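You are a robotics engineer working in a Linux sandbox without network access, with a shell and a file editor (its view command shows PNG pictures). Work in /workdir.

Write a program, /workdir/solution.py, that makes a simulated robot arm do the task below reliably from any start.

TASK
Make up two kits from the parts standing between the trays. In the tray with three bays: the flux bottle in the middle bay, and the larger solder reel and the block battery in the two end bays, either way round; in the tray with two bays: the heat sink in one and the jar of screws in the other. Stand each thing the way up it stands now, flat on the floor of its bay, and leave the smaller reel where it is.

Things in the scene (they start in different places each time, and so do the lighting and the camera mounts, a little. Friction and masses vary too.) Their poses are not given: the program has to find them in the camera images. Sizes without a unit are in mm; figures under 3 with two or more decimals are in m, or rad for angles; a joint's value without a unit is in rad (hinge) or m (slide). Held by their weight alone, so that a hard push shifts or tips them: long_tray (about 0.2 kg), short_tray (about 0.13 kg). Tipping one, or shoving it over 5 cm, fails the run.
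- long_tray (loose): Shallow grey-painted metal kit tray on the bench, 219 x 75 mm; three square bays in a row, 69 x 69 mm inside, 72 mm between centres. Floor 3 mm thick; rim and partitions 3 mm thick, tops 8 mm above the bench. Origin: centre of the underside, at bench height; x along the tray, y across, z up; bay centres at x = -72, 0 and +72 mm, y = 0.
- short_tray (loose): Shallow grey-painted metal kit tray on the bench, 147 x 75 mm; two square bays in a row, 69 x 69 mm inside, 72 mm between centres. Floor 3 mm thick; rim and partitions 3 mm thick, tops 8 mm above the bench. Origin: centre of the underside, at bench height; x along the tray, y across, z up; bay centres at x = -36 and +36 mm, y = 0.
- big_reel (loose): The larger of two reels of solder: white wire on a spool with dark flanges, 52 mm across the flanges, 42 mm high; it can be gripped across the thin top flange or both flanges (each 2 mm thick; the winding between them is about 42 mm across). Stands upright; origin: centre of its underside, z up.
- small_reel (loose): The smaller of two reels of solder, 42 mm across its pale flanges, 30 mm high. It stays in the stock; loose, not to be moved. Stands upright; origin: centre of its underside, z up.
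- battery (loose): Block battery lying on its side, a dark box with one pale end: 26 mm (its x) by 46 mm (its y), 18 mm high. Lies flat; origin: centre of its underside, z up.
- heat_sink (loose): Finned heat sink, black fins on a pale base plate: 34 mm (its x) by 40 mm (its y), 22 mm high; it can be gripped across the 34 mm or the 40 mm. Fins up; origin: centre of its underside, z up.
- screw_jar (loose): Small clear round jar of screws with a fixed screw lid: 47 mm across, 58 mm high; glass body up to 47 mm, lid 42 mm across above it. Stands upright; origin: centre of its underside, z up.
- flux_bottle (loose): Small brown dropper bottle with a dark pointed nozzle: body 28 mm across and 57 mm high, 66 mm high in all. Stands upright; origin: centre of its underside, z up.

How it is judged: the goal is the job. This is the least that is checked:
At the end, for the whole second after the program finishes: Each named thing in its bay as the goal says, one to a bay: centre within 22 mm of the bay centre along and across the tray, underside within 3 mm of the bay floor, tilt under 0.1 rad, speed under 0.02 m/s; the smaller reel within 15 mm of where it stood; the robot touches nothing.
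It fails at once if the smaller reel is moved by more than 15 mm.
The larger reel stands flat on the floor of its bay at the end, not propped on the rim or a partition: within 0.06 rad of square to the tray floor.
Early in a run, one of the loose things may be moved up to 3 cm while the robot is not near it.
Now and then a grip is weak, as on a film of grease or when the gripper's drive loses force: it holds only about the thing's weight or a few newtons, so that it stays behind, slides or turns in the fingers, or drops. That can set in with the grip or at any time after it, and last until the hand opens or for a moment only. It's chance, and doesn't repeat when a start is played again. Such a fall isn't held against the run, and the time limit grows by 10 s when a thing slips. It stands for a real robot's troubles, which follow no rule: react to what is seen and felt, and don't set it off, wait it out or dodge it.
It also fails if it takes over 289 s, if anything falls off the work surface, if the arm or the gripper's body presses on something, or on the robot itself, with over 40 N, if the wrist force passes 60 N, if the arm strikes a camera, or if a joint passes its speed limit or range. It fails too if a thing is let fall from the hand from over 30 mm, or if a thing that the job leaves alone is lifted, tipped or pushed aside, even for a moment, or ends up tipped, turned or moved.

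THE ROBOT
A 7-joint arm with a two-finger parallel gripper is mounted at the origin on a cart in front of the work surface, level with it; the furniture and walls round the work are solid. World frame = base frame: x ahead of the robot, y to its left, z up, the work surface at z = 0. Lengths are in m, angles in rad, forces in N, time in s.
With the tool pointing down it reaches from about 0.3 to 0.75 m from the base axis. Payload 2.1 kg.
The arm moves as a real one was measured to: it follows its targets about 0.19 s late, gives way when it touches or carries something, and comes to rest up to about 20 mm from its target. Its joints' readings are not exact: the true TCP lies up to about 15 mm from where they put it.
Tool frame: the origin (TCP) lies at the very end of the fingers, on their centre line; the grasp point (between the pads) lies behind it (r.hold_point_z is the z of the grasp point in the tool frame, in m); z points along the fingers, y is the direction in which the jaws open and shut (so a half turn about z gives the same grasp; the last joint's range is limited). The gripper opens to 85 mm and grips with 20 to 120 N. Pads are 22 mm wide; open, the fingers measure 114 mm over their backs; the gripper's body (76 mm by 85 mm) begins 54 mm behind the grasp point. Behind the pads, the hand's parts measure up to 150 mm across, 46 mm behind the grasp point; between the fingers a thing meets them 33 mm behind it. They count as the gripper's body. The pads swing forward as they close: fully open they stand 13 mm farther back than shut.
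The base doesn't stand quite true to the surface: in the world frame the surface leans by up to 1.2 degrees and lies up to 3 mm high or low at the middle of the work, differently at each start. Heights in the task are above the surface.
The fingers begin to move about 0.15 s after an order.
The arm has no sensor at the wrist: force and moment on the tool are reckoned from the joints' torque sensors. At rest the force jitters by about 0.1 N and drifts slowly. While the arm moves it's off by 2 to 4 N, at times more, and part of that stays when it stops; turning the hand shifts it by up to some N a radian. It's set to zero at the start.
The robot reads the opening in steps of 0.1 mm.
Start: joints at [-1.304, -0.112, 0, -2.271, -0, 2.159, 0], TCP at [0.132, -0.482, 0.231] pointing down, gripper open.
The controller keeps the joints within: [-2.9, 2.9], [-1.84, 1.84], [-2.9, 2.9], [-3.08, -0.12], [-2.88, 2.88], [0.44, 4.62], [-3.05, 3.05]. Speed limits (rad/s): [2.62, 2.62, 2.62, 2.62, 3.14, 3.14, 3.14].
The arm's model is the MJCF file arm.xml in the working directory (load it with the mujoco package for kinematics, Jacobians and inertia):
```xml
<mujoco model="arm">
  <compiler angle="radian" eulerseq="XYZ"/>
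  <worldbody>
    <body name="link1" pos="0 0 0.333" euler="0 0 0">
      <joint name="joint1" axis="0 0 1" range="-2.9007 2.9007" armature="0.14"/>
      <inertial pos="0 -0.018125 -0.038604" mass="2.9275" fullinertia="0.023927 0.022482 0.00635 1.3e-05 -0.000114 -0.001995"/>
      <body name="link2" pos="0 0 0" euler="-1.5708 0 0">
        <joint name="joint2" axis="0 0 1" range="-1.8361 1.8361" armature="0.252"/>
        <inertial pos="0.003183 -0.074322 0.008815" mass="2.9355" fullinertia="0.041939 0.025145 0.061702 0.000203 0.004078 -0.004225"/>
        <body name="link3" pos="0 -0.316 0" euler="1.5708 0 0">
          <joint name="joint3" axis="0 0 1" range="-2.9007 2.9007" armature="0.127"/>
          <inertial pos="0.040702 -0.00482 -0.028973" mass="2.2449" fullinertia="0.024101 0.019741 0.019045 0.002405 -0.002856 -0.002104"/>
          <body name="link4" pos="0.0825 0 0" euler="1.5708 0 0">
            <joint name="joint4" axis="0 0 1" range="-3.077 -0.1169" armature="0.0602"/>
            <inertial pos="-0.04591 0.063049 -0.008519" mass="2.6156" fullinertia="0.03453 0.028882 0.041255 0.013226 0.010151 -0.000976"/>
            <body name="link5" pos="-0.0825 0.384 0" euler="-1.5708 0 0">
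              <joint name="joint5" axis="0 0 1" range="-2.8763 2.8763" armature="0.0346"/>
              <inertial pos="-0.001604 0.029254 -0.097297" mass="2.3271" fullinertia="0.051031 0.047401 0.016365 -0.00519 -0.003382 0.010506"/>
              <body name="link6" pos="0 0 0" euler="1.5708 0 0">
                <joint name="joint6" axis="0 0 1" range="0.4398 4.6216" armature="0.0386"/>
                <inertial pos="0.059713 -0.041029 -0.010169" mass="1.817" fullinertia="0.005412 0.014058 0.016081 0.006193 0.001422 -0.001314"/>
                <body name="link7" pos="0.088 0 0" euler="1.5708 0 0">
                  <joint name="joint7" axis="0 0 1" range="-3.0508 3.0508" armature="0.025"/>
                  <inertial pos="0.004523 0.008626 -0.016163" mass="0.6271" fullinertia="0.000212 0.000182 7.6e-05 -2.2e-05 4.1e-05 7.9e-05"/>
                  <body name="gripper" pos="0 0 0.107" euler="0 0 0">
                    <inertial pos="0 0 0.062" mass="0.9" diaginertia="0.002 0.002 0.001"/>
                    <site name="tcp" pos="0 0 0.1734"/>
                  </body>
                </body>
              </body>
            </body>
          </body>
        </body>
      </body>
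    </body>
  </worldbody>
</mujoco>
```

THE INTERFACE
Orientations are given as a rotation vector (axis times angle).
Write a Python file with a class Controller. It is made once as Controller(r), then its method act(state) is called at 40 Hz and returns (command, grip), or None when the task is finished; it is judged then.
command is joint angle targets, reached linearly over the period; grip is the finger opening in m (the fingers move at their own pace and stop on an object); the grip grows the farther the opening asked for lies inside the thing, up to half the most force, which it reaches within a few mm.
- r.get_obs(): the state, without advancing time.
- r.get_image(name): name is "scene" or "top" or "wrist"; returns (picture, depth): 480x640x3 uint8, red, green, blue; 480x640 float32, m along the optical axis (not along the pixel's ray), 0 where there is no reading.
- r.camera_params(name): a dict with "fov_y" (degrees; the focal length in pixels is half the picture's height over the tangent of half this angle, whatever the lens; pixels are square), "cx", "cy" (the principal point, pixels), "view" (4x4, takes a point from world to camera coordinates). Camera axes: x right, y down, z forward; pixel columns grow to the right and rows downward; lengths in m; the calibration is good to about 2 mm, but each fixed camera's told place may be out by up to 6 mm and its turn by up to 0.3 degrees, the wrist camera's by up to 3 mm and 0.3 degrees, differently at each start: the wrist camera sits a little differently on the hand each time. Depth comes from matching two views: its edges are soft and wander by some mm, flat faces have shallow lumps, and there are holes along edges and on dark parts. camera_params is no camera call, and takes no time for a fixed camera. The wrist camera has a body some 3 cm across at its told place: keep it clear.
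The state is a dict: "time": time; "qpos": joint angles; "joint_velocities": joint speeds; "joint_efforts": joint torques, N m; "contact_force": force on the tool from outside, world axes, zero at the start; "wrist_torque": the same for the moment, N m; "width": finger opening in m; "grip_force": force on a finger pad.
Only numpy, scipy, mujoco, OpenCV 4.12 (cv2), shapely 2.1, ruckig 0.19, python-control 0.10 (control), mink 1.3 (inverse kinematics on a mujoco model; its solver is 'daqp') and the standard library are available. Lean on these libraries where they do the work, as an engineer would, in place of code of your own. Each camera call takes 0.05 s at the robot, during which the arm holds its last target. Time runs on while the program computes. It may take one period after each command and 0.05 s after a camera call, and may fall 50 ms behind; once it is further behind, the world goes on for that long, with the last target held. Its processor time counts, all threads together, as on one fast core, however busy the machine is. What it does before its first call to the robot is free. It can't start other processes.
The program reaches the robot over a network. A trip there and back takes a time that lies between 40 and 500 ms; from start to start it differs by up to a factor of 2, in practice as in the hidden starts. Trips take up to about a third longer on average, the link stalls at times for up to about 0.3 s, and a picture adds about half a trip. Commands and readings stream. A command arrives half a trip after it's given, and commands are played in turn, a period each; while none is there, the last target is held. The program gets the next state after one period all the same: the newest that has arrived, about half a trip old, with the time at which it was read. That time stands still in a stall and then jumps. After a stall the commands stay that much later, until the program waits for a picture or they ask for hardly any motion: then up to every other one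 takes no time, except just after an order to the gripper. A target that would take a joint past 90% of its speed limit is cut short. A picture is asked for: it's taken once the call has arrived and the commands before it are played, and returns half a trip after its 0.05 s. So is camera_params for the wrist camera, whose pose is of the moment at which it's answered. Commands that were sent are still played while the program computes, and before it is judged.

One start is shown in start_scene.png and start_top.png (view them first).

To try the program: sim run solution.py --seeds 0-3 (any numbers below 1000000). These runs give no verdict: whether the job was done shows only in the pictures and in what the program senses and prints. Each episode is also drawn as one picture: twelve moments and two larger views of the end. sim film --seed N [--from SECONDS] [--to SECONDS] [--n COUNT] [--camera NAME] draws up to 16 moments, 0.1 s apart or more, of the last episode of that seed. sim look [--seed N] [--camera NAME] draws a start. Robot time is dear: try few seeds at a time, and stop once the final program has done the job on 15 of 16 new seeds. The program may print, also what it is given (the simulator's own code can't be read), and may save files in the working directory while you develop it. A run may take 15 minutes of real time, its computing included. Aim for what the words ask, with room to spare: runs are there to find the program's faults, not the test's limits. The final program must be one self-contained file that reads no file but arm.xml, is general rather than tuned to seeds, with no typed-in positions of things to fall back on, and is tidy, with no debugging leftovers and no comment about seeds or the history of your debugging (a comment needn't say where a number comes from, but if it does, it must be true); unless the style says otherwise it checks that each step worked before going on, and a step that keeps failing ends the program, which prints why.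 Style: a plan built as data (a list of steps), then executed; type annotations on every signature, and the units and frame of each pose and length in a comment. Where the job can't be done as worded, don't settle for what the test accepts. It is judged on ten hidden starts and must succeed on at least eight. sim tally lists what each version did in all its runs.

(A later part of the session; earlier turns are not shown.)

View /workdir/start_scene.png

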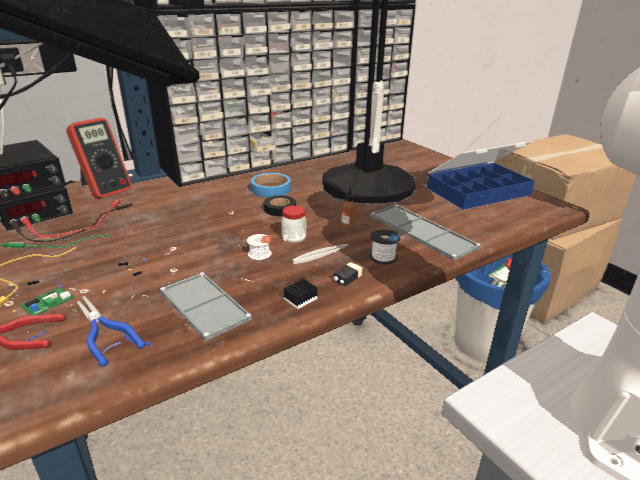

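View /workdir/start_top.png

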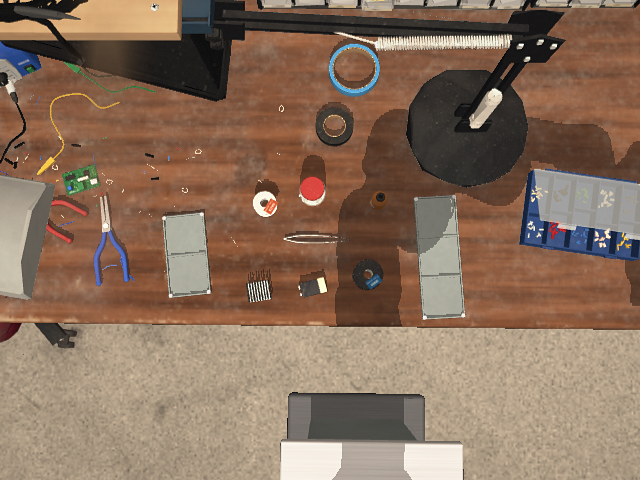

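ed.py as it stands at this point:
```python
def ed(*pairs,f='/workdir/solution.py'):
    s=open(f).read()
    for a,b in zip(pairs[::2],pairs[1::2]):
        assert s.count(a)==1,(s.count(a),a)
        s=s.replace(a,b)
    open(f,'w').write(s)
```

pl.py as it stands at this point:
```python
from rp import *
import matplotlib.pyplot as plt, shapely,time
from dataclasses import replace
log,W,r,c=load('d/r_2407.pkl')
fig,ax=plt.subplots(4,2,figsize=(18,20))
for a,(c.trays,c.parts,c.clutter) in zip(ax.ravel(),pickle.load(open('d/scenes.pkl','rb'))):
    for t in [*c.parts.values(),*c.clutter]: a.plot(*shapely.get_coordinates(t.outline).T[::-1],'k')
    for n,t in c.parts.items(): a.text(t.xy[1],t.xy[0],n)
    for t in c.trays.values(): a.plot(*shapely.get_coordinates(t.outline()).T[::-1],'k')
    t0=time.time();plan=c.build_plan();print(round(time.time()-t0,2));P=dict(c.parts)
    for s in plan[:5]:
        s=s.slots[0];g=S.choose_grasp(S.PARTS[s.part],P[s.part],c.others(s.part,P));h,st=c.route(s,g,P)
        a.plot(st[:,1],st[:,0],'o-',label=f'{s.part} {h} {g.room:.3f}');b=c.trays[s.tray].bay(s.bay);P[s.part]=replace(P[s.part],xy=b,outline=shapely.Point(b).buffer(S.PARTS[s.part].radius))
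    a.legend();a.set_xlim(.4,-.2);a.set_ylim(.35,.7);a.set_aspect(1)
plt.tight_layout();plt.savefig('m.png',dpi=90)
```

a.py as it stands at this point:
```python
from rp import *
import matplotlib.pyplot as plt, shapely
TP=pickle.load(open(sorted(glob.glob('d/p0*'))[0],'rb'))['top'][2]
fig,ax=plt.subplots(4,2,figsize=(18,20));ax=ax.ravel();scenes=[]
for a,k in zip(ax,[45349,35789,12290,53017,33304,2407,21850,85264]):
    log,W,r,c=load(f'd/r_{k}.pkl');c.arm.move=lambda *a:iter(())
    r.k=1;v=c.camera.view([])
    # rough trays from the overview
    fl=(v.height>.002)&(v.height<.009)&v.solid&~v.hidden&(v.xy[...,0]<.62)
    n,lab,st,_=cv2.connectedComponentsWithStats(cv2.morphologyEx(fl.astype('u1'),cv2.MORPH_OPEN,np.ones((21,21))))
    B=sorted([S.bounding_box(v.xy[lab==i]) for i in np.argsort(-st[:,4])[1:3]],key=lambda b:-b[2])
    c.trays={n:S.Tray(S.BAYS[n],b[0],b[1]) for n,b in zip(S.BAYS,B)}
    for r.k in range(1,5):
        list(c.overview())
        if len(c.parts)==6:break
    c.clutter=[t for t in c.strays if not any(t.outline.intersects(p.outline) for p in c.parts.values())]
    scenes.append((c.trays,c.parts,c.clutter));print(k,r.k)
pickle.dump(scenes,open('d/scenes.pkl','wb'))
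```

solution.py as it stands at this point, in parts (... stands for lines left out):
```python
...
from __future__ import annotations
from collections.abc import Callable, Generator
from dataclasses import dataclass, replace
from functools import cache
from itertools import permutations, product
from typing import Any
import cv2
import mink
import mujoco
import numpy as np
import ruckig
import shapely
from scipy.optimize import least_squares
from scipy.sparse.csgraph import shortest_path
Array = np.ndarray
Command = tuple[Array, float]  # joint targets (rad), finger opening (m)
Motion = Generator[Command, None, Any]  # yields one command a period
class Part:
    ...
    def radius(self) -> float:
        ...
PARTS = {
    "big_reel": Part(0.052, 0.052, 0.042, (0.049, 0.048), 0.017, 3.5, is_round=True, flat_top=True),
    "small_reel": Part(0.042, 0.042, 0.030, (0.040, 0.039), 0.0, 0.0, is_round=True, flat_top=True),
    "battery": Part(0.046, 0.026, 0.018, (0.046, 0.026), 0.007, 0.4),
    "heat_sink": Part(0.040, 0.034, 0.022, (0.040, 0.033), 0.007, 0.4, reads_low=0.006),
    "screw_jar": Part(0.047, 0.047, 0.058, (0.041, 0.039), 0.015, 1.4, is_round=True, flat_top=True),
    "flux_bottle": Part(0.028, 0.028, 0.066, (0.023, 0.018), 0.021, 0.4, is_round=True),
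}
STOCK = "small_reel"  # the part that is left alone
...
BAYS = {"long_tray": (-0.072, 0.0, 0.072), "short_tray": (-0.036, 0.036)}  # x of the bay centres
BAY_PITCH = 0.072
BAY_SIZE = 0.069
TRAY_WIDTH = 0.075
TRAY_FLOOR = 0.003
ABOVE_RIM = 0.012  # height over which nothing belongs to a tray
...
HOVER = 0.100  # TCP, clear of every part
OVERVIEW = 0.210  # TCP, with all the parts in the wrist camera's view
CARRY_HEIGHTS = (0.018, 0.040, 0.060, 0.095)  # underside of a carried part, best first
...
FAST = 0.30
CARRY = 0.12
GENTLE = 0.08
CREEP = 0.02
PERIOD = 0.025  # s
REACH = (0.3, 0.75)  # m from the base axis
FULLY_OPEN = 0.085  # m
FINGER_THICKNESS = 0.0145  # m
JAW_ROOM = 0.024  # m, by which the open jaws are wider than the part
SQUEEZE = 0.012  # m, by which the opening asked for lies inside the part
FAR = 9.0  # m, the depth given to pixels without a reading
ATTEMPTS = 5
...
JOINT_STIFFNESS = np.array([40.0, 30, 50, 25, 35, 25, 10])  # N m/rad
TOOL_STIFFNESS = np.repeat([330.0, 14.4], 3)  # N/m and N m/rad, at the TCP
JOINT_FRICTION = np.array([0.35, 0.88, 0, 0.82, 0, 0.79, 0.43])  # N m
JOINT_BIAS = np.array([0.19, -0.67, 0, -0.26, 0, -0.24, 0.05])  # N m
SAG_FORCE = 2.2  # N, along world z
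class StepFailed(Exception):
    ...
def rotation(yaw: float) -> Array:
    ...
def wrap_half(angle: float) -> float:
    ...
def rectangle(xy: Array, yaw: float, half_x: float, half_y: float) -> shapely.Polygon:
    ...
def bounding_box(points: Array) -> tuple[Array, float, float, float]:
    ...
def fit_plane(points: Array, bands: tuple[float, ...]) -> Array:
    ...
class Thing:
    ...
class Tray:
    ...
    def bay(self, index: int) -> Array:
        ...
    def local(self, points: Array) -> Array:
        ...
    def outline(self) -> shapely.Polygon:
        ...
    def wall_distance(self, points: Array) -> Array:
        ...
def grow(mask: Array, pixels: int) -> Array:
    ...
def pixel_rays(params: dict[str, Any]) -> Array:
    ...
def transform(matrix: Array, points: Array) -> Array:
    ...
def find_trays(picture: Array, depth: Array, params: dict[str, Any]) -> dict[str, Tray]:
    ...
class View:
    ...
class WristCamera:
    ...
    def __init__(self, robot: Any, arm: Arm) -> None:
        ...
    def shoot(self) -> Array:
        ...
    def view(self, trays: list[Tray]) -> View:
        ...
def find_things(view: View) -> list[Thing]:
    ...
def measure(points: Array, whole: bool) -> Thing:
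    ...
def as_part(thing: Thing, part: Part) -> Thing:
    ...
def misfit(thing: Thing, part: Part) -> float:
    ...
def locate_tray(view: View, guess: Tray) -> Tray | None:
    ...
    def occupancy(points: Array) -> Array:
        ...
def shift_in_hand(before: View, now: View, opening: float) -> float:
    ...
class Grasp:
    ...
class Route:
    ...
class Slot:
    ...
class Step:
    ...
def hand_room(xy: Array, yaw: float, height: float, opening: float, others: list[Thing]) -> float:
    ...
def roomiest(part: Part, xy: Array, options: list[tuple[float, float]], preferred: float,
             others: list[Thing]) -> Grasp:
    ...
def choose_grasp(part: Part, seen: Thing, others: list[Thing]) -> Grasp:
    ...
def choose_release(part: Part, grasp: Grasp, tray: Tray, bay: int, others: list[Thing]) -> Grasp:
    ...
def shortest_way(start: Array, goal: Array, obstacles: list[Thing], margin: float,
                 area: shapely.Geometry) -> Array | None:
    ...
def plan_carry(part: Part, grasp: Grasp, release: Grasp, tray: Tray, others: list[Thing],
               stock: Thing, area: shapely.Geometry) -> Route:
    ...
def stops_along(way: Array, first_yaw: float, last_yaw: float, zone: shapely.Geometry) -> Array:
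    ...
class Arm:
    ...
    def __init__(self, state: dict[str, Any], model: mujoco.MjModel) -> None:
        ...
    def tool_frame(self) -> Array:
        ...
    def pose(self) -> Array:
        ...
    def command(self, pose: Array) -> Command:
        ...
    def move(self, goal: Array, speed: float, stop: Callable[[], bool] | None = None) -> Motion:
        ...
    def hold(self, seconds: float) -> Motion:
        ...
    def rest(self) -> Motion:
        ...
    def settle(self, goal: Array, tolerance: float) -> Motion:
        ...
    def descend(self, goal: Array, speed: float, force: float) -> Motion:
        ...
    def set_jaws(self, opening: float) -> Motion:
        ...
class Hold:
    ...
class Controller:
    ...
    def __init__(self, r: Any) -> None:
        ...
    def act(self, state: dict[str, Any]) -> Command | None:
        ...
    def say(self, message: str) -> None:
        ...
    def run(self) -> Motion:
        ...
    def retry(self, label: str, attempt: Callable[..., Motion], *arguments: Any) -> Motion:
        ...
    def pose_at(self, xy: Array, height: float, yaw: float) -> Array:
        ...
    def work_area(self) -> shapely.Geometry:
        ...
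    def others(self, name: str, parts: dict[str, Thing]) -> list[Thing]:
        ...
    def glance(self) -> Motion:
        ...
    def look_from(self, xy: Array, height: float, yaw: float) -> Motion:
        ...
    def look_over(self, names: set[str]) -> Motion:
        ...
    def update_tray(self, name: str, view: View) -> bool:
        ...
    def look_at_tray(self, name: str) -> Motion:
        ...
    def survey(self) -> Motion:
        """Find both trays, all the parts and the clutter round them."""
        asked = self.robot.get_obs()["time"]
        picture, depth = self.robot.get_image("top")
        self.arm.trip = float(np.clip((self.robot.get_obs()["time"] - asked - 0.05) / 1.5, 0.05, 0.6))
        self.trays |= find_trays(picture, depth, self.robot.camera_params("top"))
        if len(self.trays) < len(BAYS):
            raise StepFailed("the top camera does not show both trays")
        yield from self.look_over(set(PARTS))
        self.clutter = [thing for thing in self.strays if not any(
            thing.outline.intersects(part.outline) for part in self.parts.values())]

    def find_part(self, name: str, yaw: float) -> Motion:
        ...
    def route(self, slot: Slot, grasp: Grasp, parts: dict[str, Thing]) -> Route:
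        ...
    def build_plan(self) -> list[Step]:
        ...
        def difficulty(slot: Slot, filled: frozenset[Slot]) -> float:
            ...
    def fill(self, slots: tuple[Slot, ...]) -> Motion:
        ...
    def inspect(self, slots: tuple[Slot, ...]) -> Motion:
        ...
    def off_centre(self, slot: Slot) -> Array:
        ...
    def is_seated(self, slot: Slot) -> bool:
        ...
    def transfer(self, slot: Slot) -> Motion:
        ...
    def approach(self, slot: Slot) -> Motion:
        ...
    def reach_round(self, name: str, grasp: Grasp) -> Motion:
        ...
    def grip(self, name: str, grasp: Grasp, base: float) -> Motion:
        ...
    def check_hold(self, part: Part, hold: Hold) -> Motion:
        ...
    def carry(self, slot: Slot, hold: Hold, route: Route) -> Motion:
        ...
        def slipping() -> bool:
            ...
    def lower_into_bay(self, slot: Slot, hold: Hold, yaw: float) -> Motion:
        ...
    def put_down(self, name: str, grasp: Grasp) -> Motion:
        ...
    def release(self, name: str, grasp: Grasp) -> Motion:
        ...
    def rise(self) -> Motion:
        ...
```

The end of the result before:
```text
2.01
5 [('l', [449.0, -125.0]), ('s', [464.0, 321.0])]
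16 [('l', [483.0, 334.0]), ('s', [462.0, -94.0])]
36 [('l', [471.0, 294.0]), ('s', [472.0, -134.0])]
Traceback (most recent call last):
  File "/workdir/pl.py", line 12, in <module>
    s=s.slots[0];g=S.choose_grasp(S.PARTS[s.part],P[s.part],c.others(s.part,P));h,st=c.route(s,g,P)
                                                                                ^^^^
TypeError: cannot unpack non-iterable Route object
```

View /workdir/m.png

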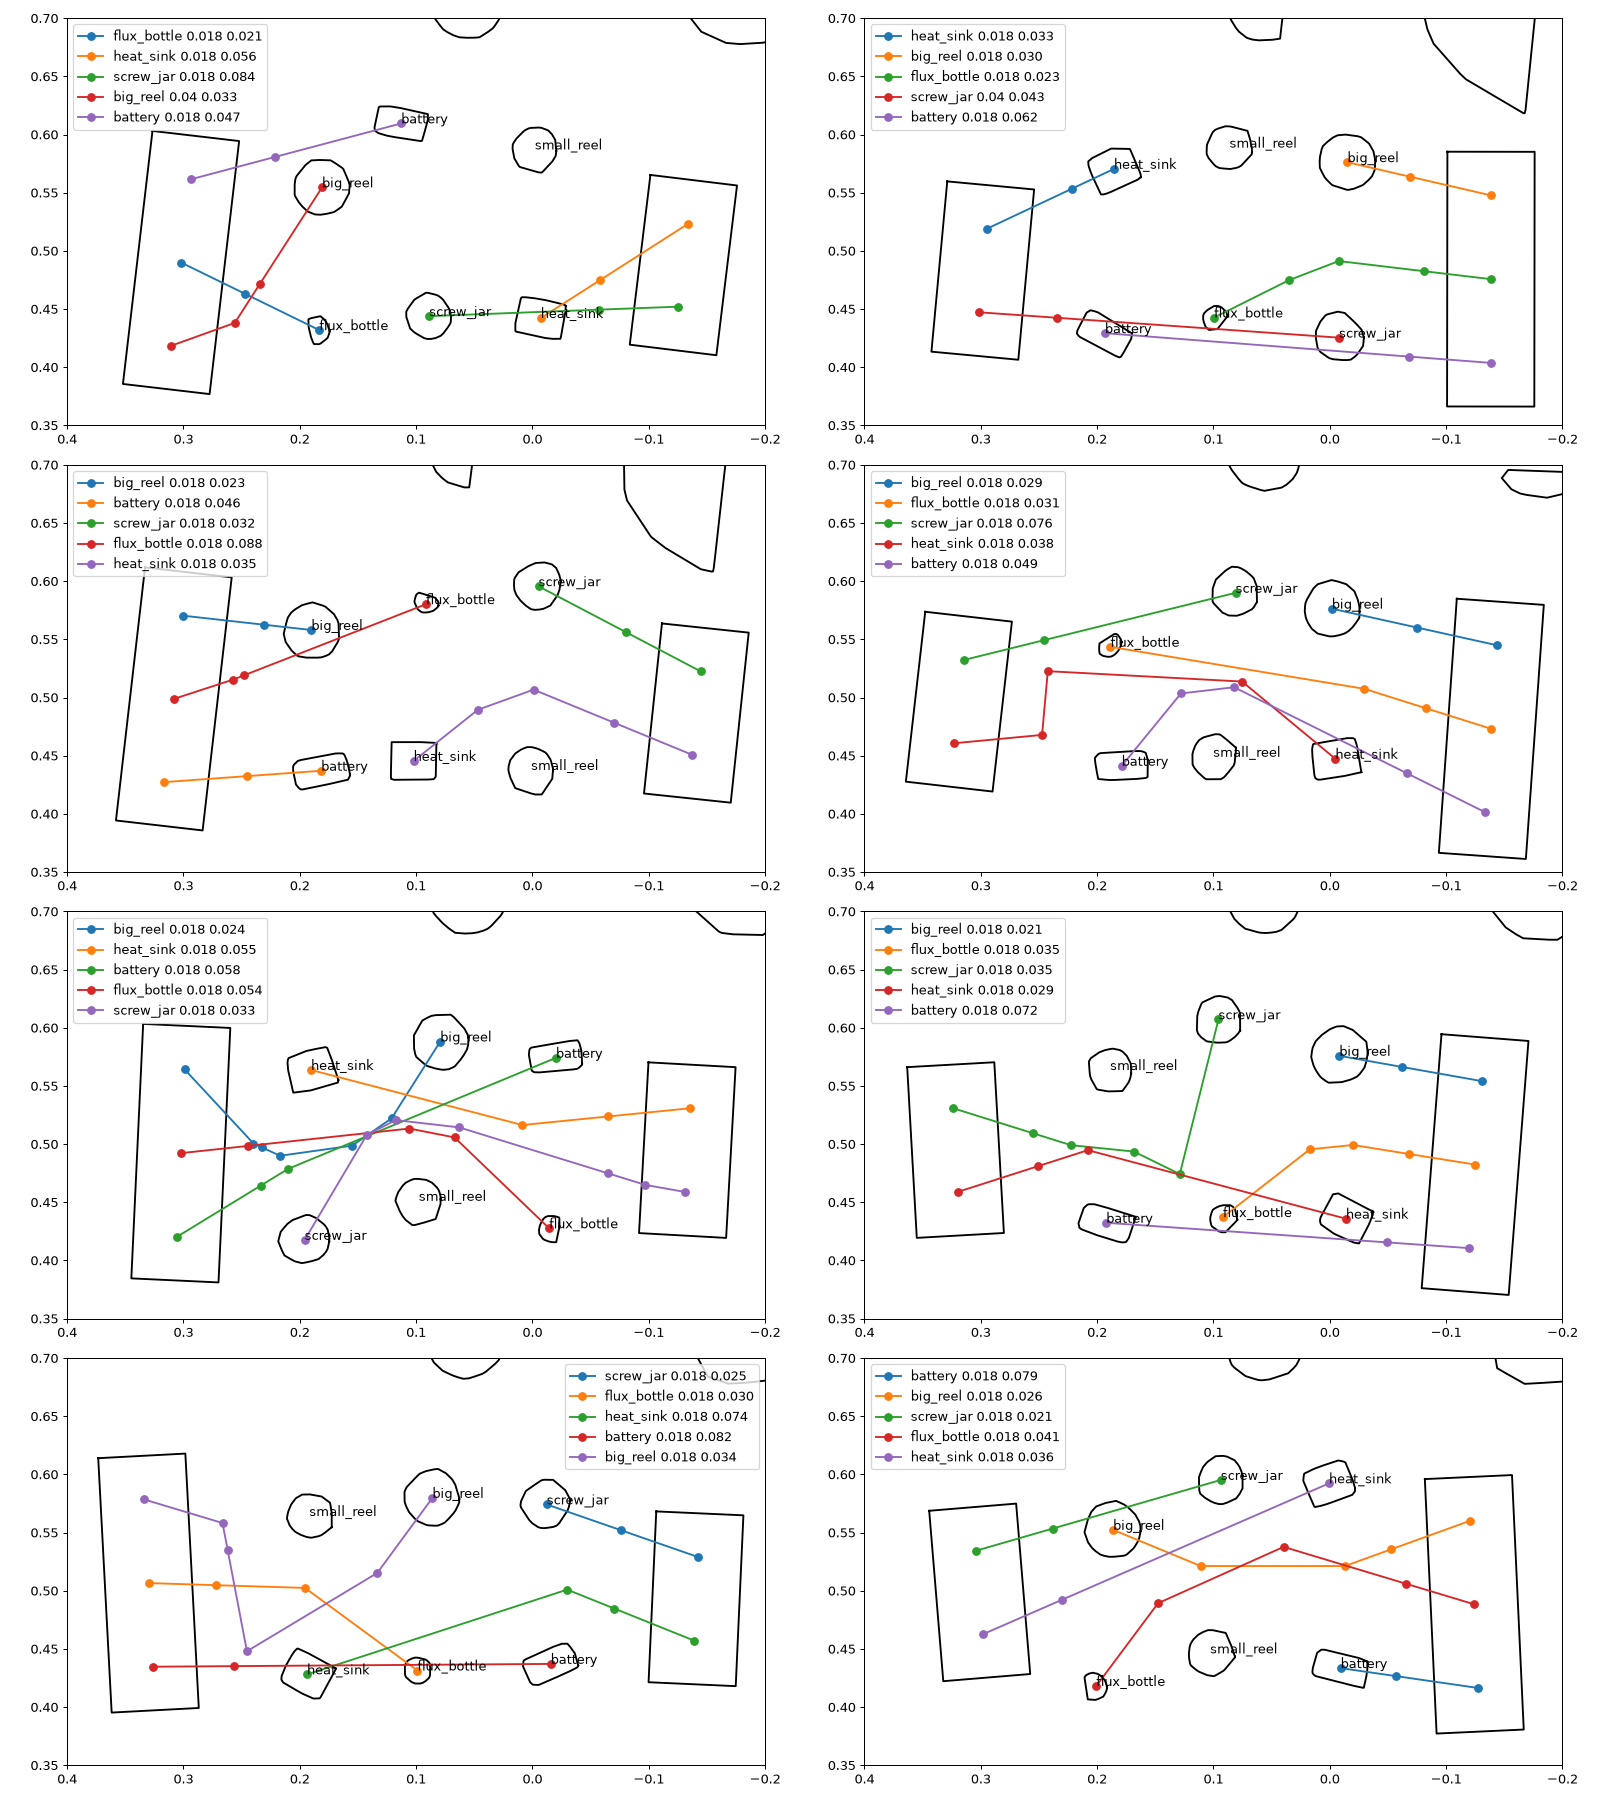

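```bash
cd /workdir; sed -i 's/h,st=c.route(s,g,P)/q=c.route(s,g,P);h,st=(q.height,q.berth),q.stops/' pl.py; sed -i 's/list(c.overview())/list(c.look_from(np.zeros(2),0,0))/' a.py
python - <<'E'
from ed import ed
ed('''        self.clutter = [thing for thing in self.strays if not any(
            thing.outline.intersects(part.outline) for part in self.parts.values())]
''','''        taken = shapely.union_all([self.work_area(), *(part.outline for part in self.parts.values())])
        self.clutter = [thing for thing in self.strays if taken.distance(shapely.Point(thing.xy)) > 0.02]
''')
E
python a.py; python pl.py
```

View /workdir/m.png

```text
45349 1
35789 3
12290 3
53017 1
33304 1
2407 1
21850 1
85264 1
2.13
2.26
1.8
2.77
2.62
2.48
2.15
2.46
```

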